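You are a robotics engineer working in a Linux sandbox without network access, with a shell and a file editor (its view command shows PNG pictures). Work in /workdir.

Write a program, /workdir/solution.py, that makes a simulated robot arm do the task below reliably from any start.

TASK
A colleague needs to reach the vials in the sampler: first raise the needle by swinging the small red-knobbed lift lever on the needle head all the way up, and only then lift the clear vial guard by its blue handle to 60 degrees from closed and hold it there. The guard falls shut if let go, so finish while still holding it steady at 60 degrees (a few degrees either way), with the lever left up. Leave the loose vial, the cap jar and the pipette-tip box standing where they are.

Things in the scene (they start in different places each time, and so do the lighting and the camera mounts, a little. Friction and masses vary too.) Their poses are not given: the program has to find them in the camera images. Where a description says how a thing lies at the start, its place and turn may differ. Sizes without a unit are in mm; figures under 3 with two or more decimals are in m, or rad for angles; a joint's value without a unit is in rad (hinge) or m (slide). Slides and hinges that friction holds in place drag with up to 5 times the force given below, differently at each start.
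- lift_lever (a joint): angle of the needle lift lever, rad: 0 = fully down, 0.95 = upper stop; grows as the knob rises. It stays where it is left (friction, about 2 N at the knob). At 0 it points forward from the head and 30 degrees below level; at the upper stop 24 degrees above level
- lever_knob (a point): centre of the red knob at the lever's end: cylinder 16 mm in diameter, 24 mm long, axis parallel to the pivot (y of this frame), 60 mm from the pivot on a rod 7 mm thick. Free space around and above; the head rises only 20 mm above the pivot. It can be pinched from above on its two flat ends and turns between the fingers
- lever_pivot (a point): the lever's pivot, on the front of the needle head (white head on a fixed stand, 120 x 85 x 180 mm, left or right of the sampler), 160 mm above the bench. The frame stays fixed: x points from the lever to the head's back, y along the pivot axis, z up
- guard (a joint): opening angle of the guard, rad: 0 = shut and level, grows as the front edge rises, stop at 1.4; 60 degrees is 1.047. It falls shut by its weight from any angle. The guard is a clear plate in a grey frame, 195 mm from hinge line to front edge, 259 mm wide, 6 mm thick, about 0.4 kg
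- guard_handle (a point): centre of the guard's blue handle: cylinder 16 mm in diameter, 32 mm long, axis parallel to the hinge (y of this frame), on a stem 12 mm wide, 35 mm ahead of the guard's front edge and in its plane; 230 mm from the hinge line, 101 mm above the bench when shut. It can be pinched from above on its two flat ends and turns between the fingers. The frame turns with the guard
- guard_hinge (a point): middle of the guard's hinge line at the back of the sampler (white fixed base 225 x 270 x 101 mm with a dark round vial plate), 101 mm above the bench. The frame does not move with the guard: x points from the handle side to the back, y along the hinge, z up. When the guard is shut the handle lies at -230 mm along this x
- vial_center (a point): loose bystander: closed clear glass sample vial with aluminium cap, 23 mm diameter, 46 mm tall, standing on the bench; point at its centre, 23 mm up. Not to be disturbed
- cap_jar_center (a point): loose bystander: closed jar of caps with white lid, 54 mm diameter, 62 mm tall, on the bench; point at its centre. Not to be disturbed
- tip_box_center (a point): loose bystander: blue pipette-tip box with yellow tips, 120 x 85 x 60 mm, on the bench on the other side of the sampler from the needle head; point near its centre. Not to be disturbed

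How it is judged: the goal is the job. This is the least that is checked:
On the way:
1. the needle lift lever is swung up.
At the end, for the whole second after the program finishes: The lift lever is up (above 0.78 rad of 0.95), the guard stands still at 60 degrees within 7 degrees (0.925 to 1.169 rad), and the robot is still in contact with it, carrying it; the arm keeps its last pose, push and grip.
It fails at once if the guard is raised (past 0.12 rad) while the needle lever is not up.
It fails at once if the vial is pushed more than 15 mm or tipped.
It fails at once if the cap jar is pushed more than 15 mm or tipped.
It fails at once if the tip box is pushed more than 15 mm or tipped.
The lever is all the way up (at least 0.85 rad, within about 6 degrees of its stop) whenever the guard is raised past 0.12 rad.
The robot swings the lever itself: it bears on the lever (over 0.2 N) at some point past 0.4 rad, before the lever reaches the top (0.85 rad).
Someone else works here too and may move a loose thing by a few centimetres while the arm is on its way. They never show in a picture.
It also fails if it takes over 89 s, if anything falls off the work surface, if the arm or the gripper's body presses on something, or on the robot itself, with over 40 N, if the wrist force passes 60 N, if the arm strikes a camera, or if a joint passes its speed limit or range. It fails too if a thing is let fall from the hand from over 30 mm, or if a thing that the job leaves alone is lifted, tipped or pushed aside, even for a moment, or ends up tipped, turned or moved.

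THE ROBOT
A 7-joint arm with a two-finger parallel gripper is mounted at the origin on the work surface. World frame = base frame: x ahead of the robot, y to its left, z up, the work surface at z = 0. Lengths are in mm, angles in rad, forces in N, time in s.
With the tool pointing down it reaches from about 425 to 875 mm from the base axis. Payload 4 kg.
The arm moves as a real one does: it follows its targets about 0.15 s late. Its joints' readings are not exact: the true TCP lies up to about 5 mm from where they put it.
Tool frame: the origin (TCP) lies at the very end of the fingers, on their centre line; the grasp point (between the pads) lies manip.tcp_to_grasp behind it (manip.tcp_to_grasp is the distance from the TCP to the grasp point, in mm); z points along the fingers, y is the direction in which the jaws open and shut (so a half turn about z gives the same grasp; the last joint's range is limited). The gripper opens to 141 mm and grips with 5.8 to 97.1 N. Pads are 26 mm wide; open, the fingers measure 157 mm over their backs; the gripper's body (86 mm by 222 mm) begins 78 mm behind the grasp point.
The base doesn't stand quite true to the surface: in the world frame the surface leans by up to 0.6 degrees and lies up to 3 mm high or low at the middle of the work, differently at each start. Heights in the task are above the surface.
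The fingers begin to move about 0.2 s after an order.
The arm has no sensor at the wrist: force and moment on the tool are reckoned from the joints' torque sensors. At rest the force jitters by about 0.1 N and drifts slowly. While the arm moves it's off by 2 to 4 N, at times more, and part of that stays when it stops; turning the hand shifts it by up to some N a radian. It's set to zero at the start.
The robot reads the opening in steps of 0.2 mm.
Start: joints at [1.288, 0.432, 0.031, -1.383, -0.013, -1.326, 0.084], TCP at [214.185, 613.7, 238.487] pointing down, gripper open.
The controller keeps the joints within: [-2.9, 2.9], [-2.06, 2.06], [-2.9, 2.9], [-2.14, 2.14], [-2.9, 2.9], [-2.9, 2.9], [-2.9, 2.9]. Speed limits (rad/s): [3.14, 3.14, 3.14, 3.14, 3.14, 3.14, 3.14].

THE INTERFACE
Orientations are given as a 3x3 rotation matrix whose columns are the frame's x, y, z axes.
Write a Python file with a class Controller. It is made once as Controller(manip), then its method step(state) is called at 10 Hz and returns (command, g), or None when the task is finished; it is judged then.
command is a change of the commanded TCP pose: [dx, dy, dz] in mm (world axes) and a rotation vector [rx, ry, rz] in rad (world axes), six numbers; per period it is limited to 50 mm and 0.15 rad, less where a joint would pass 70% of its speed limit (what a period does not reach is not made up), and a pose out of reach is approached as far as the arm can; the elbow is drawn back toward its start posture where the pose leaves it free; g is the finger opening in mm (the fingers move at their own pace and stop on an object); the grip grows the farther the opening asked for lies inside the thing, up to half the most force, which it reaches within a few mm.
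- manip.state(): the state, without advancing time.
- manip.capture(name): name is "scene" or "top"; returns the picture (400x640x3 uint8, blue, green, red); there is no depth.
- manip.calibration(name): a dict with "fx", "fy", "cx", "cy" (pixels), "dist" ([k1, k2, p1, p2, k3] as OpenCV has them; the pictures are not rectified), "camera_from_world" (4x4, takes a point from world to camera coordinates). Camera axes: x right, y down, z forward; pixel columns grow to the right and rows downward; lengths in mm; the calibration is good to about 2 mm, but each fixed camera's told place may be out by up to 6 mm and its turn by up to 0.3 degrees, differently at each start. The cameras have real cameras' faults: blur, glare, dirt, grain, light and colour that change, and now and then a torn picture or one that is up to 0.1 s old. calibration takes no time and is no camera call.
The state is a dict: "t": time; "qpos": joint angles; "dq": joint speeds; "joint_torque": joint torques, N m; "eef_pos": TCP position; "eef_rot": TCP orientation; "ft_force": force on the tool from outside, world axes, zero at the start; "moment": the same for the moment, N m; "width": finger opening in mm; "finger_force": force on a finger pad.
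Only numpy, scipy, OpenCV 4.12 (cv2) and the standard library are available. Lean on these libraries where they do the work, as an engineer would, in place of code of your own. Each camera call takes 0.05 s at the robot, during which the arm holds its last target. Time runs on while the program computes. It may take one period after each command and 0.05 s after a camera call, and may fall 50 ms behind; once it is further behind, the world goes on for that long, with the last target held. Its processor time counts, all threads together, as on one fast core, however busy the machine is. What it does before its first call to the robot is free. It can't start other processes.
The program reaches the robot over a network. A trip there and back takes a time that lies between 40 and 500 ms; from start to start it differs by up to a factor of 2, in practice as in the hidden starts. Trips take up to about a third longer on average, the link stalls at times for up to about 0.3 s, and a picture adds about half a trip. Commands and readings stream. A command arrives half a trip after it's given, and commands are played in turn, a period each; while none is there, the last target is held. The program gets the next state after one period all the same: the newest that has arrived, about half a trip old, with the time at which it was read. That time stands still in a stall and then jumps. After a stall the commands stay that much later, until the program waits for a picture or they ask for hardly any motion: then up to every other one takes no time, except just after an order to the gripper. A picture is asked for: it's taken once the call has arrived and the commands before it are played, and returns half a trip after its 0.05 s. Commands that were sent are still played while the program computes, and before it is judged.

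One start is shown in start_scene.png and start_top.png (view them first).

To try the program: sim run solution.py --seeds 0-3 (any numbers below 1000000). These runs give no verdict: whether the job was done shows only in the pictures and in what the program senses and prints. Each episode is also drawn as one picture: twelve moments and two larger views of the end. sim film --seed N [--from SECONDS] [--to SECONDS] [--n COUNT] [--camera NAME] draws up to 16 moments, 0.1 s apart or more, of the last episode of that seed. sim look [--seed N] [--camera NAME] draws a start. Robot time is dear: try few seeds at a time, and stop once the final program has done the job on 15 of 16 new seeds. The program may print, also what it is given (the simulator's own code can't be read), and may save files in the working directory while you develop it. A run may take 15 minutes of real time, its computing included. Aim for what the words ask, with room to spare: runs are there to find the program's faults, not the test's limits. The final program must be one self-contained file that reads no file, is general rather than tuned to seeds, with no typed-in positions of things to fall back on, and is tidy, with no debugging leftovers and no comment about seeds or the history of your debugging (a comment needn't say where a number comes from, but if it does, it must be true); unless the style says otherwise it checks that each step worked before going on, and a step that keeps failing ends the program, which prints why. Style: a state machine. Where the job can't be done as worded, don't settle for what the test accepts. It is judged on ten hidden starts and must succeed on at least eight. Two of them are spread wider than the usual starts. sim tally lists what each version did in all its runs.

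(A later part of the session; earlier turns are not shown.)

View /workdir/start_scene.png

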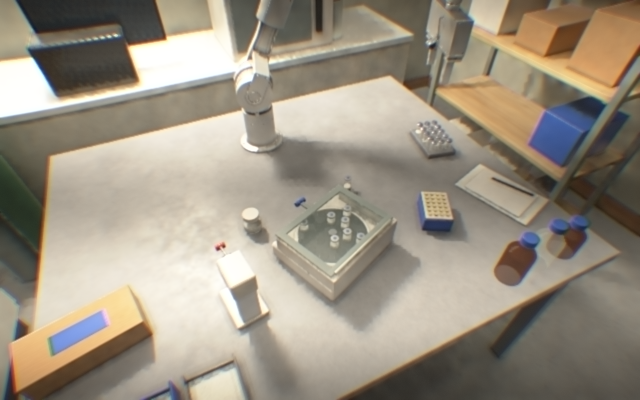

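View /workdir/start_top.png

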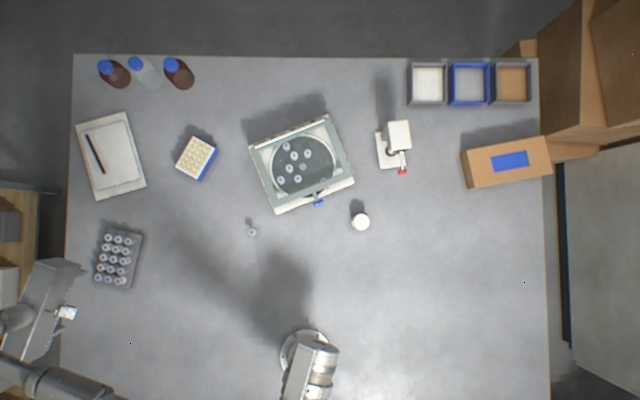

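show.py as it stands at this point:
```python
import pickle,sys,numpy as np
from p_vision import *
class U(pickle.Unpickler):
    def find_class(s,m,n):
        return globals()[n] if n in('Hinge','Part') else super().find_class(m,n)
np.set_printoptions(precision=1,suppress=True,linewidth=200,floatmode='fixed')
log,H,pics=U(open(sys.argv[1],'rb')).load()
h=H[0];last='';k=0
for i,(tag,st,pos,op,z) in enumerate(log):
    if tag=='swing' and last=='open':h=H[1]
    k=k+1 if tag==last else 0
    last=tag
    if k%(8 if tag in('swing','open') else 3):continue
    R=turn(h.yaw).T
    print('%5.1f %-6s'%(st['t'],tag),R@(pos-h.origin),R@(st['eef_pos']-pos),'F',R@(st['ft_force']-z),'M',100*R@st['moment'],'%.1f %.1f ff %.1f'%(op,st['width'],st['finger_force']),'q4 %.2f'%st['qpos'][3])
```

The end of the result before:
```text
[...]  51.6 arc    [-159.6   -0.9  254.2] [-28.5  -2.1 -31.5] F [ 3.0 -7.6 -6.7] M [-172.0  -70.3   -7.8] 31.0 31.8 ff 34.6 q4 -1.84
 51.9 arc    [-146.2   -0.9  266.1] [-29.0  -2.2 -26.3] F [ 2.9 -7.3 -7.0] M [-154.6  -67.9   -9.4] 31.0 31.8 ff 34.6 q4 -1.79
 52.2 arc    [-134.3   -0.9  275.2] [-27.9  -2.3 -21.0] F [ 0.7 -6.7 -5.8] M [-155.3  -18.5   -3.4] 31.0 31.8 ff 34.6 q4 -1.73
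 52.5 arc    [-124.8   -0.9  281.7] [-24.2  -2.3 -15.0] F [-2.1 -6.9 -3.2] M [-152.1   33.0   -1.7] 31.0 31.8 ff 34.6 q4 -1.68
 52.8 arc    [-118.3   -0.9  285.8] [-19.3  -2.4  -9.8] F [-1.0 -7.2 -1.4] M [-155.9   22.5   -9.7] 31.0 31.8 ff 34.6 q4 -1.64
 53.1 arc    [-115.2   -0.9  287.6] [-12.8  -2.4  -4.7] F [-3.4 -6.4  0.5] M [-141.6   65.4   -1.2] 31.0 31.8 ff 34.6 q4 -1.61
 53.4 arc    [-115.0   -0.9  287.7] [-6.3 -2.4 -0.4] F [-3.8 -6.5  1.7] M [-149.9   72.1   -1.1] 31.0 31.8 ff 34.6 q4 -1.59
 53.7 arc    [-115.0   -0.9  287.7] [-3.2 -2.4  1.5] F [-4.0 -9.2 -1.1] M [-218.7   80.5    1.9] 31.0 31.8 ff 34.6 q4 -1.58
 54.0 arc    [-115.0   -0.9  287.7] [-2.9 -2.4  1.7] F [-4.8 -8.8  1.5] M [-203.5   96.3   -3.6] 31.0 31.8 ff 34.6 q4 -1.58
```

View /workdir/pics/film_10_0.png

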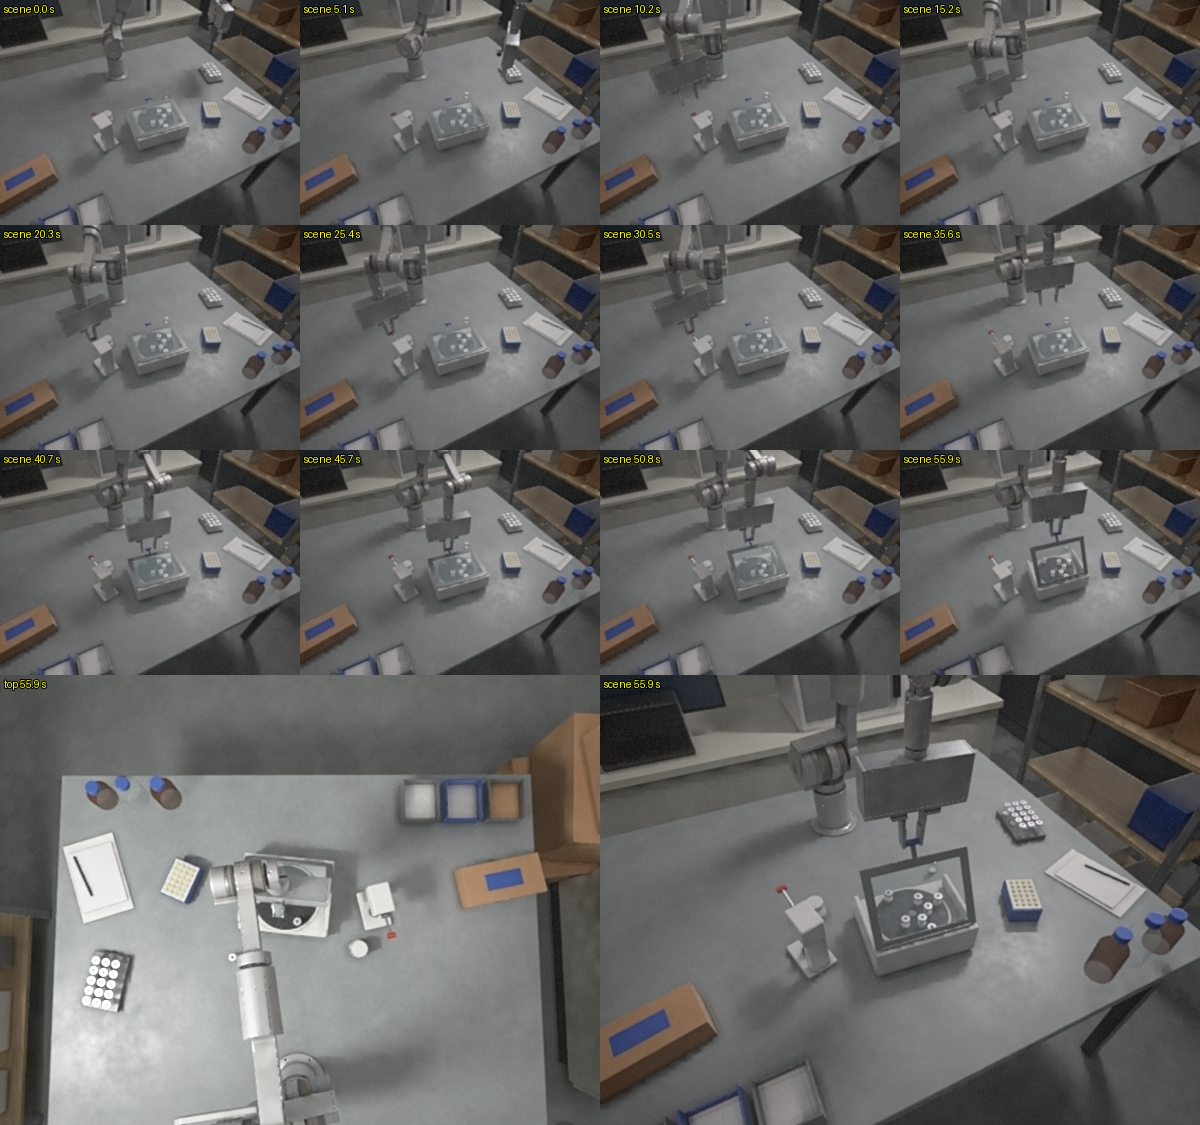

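```bash
cd /workdir; python3 show.py exp_635.pkl | grep -v -e down -e swing | awk '$2!="close" || $0!~/ff 0.0/' | cut -c1-150; cat > kin.py <<'E'
import pickle,numpy as np
exec(open('show.py').read().split('log,H')[0])
S=[l[1] for f in('exp_487.pkl','exp_635.pkl') for l in U(open(f,'rb')).load()[0]]
r=np.array([np.hypot(*s['eef_pos'][:2]) for s in S]);z=np.array([s['eef_pos'][2] for s in S]);q=np.array([s['qpos'] for s in S])
A=np.c_[r**2+z**2,z,r,np.ones_like(r)];c=np.linalg.lstsq(A,np.cos(q[:,3]),rcond=None)[0];print(c,np.std(A@c-np.cos(q[:,3])))
for zz in(88,120,160,240,290):print(zz,np.roots([c[0],c[2],c[3]+c[1]*zz+c[0]*zz*zz-np.cos(2.14)]))
print(q.min(0),q.max(0))
import cv2
ims=[]
for f in('exp_487.pkl','exp_635.pkl'):
    for k,im in U(open(f,'rb')).load()[2].items(): ims.append(cv2.resize(im[130:290,170:370],None,fx=4,fy=4,interpolation=cv2.INTER_CUBIC))
cv2.imwrite('k.png',np.vstack([np.hstack(ims[:2]),np.hstack(ims[2:])]))
E
python3 kin.py
```

View /workdir/k.png

```text
 14.6 close  [-58.5   0.0 134.4] [ 0.4 -0.3  3.5] F [-0.2  2.0 -0.1] M [27.2  7.5 -5.8] 24.0 28.5 ff 0.6 q4 -1.56
 14.9 close  [-58.5   0.0 134.4] [0.5 1.0 3.3] F [1.1 5.5 1.8] M [117.7   6.2  -9.1] 23.0 25.5 ff 2.7 q4 -1.56
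 15.2 close  [-58.5   0.0 134.4] [0.6 1.6 3.0] F [-0.0  5.7  2.3] M [147.4  13.3 -20.1] 23.0 23.8 ff 33.5 q4 -1.56
 15.5 close  [-58.5   0.0 134.4] [0.6 1.7 3.0] F [0.3 5.3 1.4] M [137.9  11.4 -21.9] 23.0 23.8 ff 33.5 q4 -1.56
 15.6 centre [-58.5   0.1 134.4] [0.6 1.6 3.0] F [0.7 4.7 1.1] M [127.7   5.2 -23.5] 23.0 23.8 ff 33.5 q4 -1.56
 15.9 centre [-58.5   0.2 134.4] [0.6 1.5 3.0] F [1.2 4.4 1.3] M [120.5  -2.3 -23.3] 23.0 23.8 ff 33.5 q4 -1.56
 16.2 centre [-58.5   0.2 134.4] [0.6 1.5 3.0] F [1.2 3.9 1.6] M [116.0  -1.0 -24.0] 23.0 23.8 ff 33.5 q4 -1.56
 16.5 centre [-58.5   0.2 134.4] [0.6 1.5 3.0] F [1.0 4.2 2.0] M [115.2  -2.6 -23.4] 23.0 23.8 ff 33.5 q4 -1.56
 16.8 centre [-58.5   0.3 134.4] [0.6 1.4 3.0] F [0.8 4.1 1.7] M [115.9   0.3 -22.6] 23.0 23.8 ff 33.5 q4 -1.56
 17.1 centre [-58.5   0.3 134.4] [0.6 1.4 3.0] F [0.8 4.3 1.7] M [115.6   0.2 -21.0] 23.0 23.8 ff 33.5 q4 -1.56
 17.4 centre [-58.5   0.3 134.4] [0.6 1.4 3.0] F [1.0 4.5 1.8] M [116.4  -1.8 -20.5] 23.0 23.8 ff 33.5 q4 -1.56
 17.7 centre [-58.5   0.5 134.4] [0.6 1.2 3.0] F [1.0 4.4 1.8] M [115.9  -2.0 -21.3] 23.0 23.8 ff 33.5 q4 -1.56
 18.0 centre [-58.5   0.5 134.4] [0.6 1.2 3.0] F [1.3 4.6 1.8] M [115.0  -5.7 -18.9] 23.0 23.8 ff 33.5 q4 -1.56
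 18.3 centre [-58.5   0.5 134.4] [0.6 1.2 3.0] F [1.4 4.1 1.9] M [109.4  -7.1 -21.0] 23.0 23.8 ff 33.5 q4 -1.56
 18.6 arc    [-58.5   0.5 134.4] [0.6 1.2 3.0] F [1.5 4.0 1.8] M [109.1  -5.8 -20.2] 23.0 23.8 ff 33.5 q4 -1.56
 19.2 arc    [-58.7   0.5 134.9] [0.7 1.2 2.4] F [1.6 4.0 1.5] M [109.8  -8.1 -22.2] 23.0 23.8 ff 33.5 q4 -1.56
 19.5 arc    [-58.9   0.5 136.2] [1.0 1.2 1.3] F [2.0 4.0 0.1] M [111.8 -16.4 -20.6] 23.0 23.8 ff 33.5 q4 -1.56
 19.8 arc    [-59.2   0.5 138.0] [ 1.2  1.2 -0.2] F [ 1.9  4.1 -1.7] M [115.3   1.4 -21.3] 23.0 23.8 ff 33.5 q4 -1.56
 20.1 arc    [-59.6   0.5 140.4] [ 1.3  1.2 -1.9] F [ 3.4  5.4 -4.6] M [111.7 -23.0 -14.3] 23.0 23.8 ff 33.5 q4 -1.56
 20.4 arc    [-59.9   0.5 143.3] [ 1.3  1.3 -3.3] F [ 3.2  4.5 -6.0] M [ 93.2 -31.7 -18.2] 23.0 23.8 ff 33.5 q4 -1.56
 20.7 arc    [-60.0   0.5 146.5] [ 1.0  1.3 -4.7] F [ 5.0  3.4 -6.5] M [ 83.3 -43.9 -18.6] 23.0 23.8 ff 33.5 q4 -1.56
 21.0 arc    [-59.9   0.5 150.0] [ 0.5  1.3 -5.1] F [ 5.2  4.1 -6.1] M [ 86.1 -40.6 -15.6] 23.0 23.8 ff 33.4 q4 -1.56
 21.3 arc    [-59.7   0.5 153.7] [-0.2  1.3 -5.1] F [ 3.7  3.1 -5.3] M [ 77.3 -32.9 -21.1] 23.0 23.8 ff 33.4 q4 -1.56
 21.6 arc    [-59.2   0.5 157.3] [-0.9  1.3 -4.6] F [ 3.9  3.0 -6.2] M [ 77.9 -32.5 -23.8] 23.0 23.8 ff 33.4 q4 -1.55
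 21.9 arc    [-58.5   0.5 160.7] [-1.5  1.3 -4.2] F [ 5.4  4.5 -5.2] M [ 87.7 -46.3 -16.5] 23.0 23.8 ff 33.3 q4 -1.54
 22.2 arc    [-57.7   0.5 163.9] [-2.0  1.3 -3.7] F [ 4.0  3.1 -7.5] M [ 83.7 -22.1 -21.8] 23.0 23.8 ff 33.3 q4 -1.54
 22.5 arc    [-56.9   0.5 166.6] [-2.4  1.3 -3.3] F [ 2.4  5.6 -6.6] M [104.1  -5.6 -16.4] 23.0 23.8 ff 33.2 q4 -1.53
 22.8 arc    [-56.1   0.5 168.9] [-2.7  1.3 -2.8] F [ 3.6  4.0 -6.1] M [ 94.8  -7.9 -21.3] 23.0 23.8 ff 33.2 q4 -1.53
 23.1 arc    [-55.4   0.5 170.6] [-2.8  1.3 -2.2] F [ 4.5  4.1 -6.4] M [ 98.2  -7.6 -18.9] 23.0 23.8 ff 33.2 q4 -1.52
 23.4 arc    [-54.9   0.5 171.8] [-2.8  1.3 -1.5] F [ 3.5  4.0 -6.3] M [ 99.8   1.4 -19.6] 23.0 23.8 ff 33.2 q4 -1.52
 23.7 arc    [-54.6   0.5 172.3] [-2.6  1.3 -0.7] F [ 3.0  4.7 -7.2] M [106.3  12.6 -16.8] 23.0 23.8 ff 33.1 q4 -1.52
 24.0 arc    [-54.6   0.5 172.3] [-2.4  1.3 -0.0] F [ 1.4  5.3 -5.9] M [110.2  17.9 -16.5] 23.0 23.8 ff 33.1 q4 -1.52
 24.3 arc    [-54.6   0.5 172.3] [-2.3  1.3  0.1] F [ 0.9  5.6 -6.1] M [112.9  27.8 -15.4] 23.0 23.8 ff 33.1 q4 -1.52
 24.6 arc    [-54.6   0.5 172.3] [-2.3  1.3  0.2] F [ 0.5  6.2 -5.8] M [122.1  37.5 -15.6] 23.0 23.8 ff 33.1 q4 -1.52
 24.7 over   [-54.3   0.5 173.0] [-2.7  1.3 -0.4] F [ 0.6  6.0 -5.9] M [117.3  34.3 -16.3] 23.0 23.8 ff 33.1 q4 -1.52
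 25.0 over   [-54.0   0.5 173.7] [-2.9  1.3 -1.0] F [ 0.8  5.7 -6.0] M [117.3  32.6 -14.5] 23.0 23.8 ff 33.1 q4 -1.51
 25.3 over   [-54.0   0.5 173.7] [-2.6  1.3 -0.0] F [ 0.8  6.4 -6.6] M [122.6  40.5 -12.8] 23.0 23.8 ff 33.1 q4 -1.51
 25.6 over   [-54.0   0.5 173.7] [-2.5  1.2  0.1] F [ 0.7  5.9 -6.1] M [119.6  41.4 -15.6] 23.0 23.8 ff 33.1 q4 -1.51
 25.9 over   [-53.4   0.5 175.0] [-3.2  1.3 -1.3] F [ 0.7  5.6 -6.0] M [117.2  42.9 -16.3] 23.0 23.8 ff 33.1 q4 -1.51
 26.2 over   [-53.4   0.5 175.0] [-2.6  1.3  0.1] F [ 1.3  6.6 -6.6] M [129.1  41.2 -13.3] 23.0 23.8 ff 33.1 q4 -1.51
 26.5 over   [-53.4   0.5 175.0] [-2.6  1.3  0.3] F [ 0.8  6.3 -7.0] M [124.6  45.1 -13.7] 23.0 23.8 ff 33.1 q4 -1.51
 26.8 over   [-52.8   0.5 176.4] [-3.2  1.3 -1.0] F [ 0.8  6.2 -7.2] M [125.4  47.1 -14.2] 23.0 23.8 ff 33.1 q4 -1.51
 27.1 over   [-52.8   0.5 176.4] [-2.9  1.3 -0.4] F [ 1.2  5.3 -7.2] M [118.7  43.9 -17.7] 23.0 23.8 ff 33.1 q4 -1.51
 27.4 over   [-52.8   0.5 176.4] [-2.7  1.3  0.1] F [ 0.3  4.4 -7.5] M [112.0  51.7 -22.5] 23.0 23.8 ff 33.1 q4 -1.51
 27.7 open   [-52.8   0.5 176.4] [-2.7  1.3  0.1] F [-0.0  4.3 -7.7] M [110.4  54.4 -22.8] 64.0 23.8 ff 33.1 q4 -1.51
 28.5 open   [-52.8   0.5 176.4] [-0.1 -5.2  4.7] F [ 2.2  0.0 -0.4] M [-7.6  6.4 -3.3] 64.0 63.7 ff 0.0 q4 -1.50
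 29.3 open   [-52.8   0.5 220.4] [  1.0  -3.1 -36.0] F [-0.1 -0.7 -0.0] M [-12.7  16.6  -8.1] 64.0 64.1 ff 0.0 q4 -1.49
 39.5 close  [-230.0    0.0   88.5] [ 0.3 -1.3  3.5] F [ 0.1  0.9 -0.2] M [ 4.0  2.9 -6.0] 38.0 42.5 ff 0.3 q4 -2.08
 39.8 close  [-230.0    0.0   88.5] [0.3 0.1 3.5] F [0.7 4.4 1.7] M [ 81.4 -27.9 -10.3] 35.0 39.5 ff 2.0 q4 -2.08
 40.1 close  [-230.0    0.0   88.5] [0.3 1.5 3.4] F [2.3 7.2 0.5] M [152.1 -57.1 -15.3] 32.0 36.5 ff 3.6 q4 -2.08
 40.4 close  [-230.0    0.0   88.5] [0.3 2.9 3.4] F [-0.2 10.4  3.4] M [240.9  -9.6 -15.7] 31.0 33.6 ff 5.5 q4 -2.08
 40.7 close  [-230.0    0.0   88.5] [0.3 3.7 3.3] F [-0.3 10.9  5.7] M [261.9  -5.8 -27.0] 31.0 31.8 ff 34.2 q4 -2.08
 41.0 close  [-230.0    0.0   88.5] [0.3 3.7 3.3] F [ 0.1 11.4  4.7] M [268.2 -21.9 -25.7] 31.0 31.8 ff 34.2 q4 -2.08
 41.1 centre [-230.0    0.2   88.5] [0.3 3.5 3.3] F [ 0.0 10.8  4.7] M [259.1 -26.3 -24.0] 31.0 31.8 ff 34.2 q4 -2.08
 41.4 centre [-230.0    0.4   88.5] [0.3 3.4 3.3] F [ 0.8 10.3  3.5] M [249.6 -34.0 -25.1] 31.0 31.8 ff 34.2 q4 -2.08
 41.7 centre [-230.0    0.4   88.5] [0.3 3.4 3.4] F [1.1 9.8 2.3] M [236.1 -42.1 -24.8] 31.0 31.8 ff 34.2 q4 -2.08
 42.0 centre [-230.0    0.4   88.5] [0.3 3.3 3.4] F [1.2 9.5 1.8] M [231.2 -49.8 -25.9] 31.0 31.8 ff 34.2 q4 -2.08
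 42.3 centre [-230.0    0.7   88.5] [0.3 3.0 3.4] F [1.3 9.1 0.9] M [229.5 -56.7 -27.3] 31.0 31.8 ff 34.2 q4 -2.08
 42.6 centre [-230.0    0.7   88.5] [0.3 3.1 3.4] F [ 2.2  8.7 -0.2] M [214.8 -64.5 -27.2] 31.0 31.8 ff 34.3 q4 -2.08
 42.9 centre [-230.0    0.7   88.5] [0.3 3.1 3.4] F [ 2.4  8.7 -0.9] M [214.3 -68.4 -28.2] 31.0 31.8 ff 34.3 q4 -2.08
 43.2 centre [-230.0    1.0   88.5] [0.2 2.8 3.4] F [2.1 9.1 1.5] M [221.5 -63.2 -26.7] 31.0 31.8 ff 34.3 q4 -2.08
 43.5 centre [-230.0    1.0   88.5] [0.2 2.8 3.4] F [2.2 8.4 0.9] M [209.7 -66.2 -29.7] 31.0 31.8 ff 34.3 q4 -2.08
 43.8 centre [-230.0    1.0   88.5] [0.2 2.8 3.4] F [2.2 8.3 0.2] M [206.0 -70.7 -28.5] 31.0 31.8 ff 34.3 q4 -2.08
 44.1 arc    [-230.0    1.0   88.7] [0.3 2.8 3.2] F [2.4 8.4 0.1] M [205.0 -73.8 -28.5] 31.0 31.8 ff 34.3 q4 -2.08
 44.6 arc    [-230.0    1.0   92.3] [ 0.2  2.8 -0.4] F [ 2.4  8.7 -0.4] M [207.8 -73.9 -27.6] 31.0 31.8 ff 34.3 q4 -2.08
 44.9 arc    [-229.7    1.0  100.0] [-0.0  2.8 -7.5] F [ 1.9  7.9 -2.2] M [189.9 -67.4 -27.6] 31.0 31.8 ff 34.3 q4 -2.07
 45.2 arc    [-228.9    1.0  111.5] [ -0.9   2.8 -14.2] F [ 4.3  6.5 -4.4] M [141.7 -48.1 -15.0] 31.0 31.8 ff 34.3 q4 -2.07
 45.5 arc    [-226.9    1.0  126.3] [ -2.5   2.9 -19.0] F [ 2.6  6.0 -4.9] M [126.6 -30.5 -22.0] 31.0 31.8 ff 34.3 q4 -2.06
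 45.8 arc    [-223.2    1.0  143.9] [ -4.9   2.9 -22.9] F [ 4.0  7.2 -3.3] M [130.0 -44.8 -14.6] 31.0 31.8 ff 34.3 q4 -2.04
 46.1 arc    [-217.5    1.0  163.2] [ -8.1   3.0 -25.8] F [ 2.4  7.9 -4.5] M [147.4 -35.1 -14.7] 31.0 31.8 ff 34.3 q4 -2.01
 46.4 arc    [-209.5    1.0  183.4] [-11.9   3.0 -27.5] F [ 2.6  8.5 -4.6] M [169.3 -33.9 -15.6] 31.0 31.8 ff 34.3 q4 -1.98
 46.7 arc    [-199.2    1.0  203.5] [-15.8   3.1 -28.0] F [ 1.7  8.9 -4.7] M [171.6  -1.1 -17.6] 31.0 31.8 ff 34.2 q4 -1.94
 47.0 arc    [-187.0    1.0  222.5] [-19.5   3.2 -27.2] F [-0.3 10.2 -3.9] M [185.2  42.3 -11.4] 31.0 31.8 ff 34.2 q4 -1.89
 47.3 arc    [-173.5    1.0  239.5] [-21.9   3.3 -24.3] F [-2.8  9.9 -3.8] M [189.9  80.4 -15.7] 31.0 31.8 ff 34.2 q4 -1.84
 47.6 arc    [-159.6    1.0  254.2] [-22.3   3.4 -19.5] F [-3.8  8.9 -1.7] M [180.8  85.6 -19.4] 31.0 31.8 ff 34.2 q4 -1.79
 47.9 arc    [-146.2    1.0  266.1] [-22.5   3.5 -15.8] F [-3.0 10.2 -1.8] M [191.6 117.8 -16.7] 31.0 31.8 ff 34.2 q4 -1.74
 48.2 arc    [-134.3    1.0  275.2] [-21.0   3.5 -11.7] F [-4.7  8.3  0.9] M [181.8 152.1 -21.5] 31.0 31.8 ff 34.2 q4 -1.69
 48.5 arc    [-124.8    1.0  281.7] [-18.2   3.6  -7.7] F [-6.9 11.3  2.2] M [202.3 187.8 -12.7] 31.0 31.8 ff 34.2 q4 -1.65
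 48.8 arc    [-118.3    1.0  285.8] [-14.2   3.6  -4.0] F [-7.3  9.4  4.7] M [196.5 192.8 -21.5] 31.0 31.8 ff 34.2 q4 -1.62
 49.1 arc    [-115.2    1.0  287.6] [-9.5  3.6 -0.6] F [-6.4  8.8  4.9] M [195.1 193.9 -22.4] 31.0 31.8 ff 34.2 q4 -1.59
 49.4 arc    [-115.0    1.0  287.7] [-5.3  3.6  2.1] F [-6.7  9.0  7.8] M [196.0 185.6 -22.0] 31.0 31.8 ff 34.2 q4 -1.58
 49.7 arc    [-115.0    1.0  287.7] [-4.4  3.6  2.7] F [-6.7  9.2  6.3] M [199.3 194.4 -22.5] 31.0 31.8 ff 34.2 q4 -1.58
 50.0 arc    [-115.0    1.0  287.7] [-4.4  3.6  2.7] F [-7.0  9.2  6.4] M [199.8 196.4 -21.9] 31.0 31.8 ff 34.2 q4 -1.58
[ 0.0  0.0  0.0 -1.1] 0.011732823444539128
88 [-637.3  412.0]
120 [-618.8  393.4]
160 [-591.5  366.2]
240 [-520.2  294.9]
290 [-459.2  233.9]
[-0.4 -0.0 -0.4 -2.1 -0.0 -1.4 -0.7] [ 1.3  0.5  0.1 -1.4  0.1 -0.8  0.3]
```

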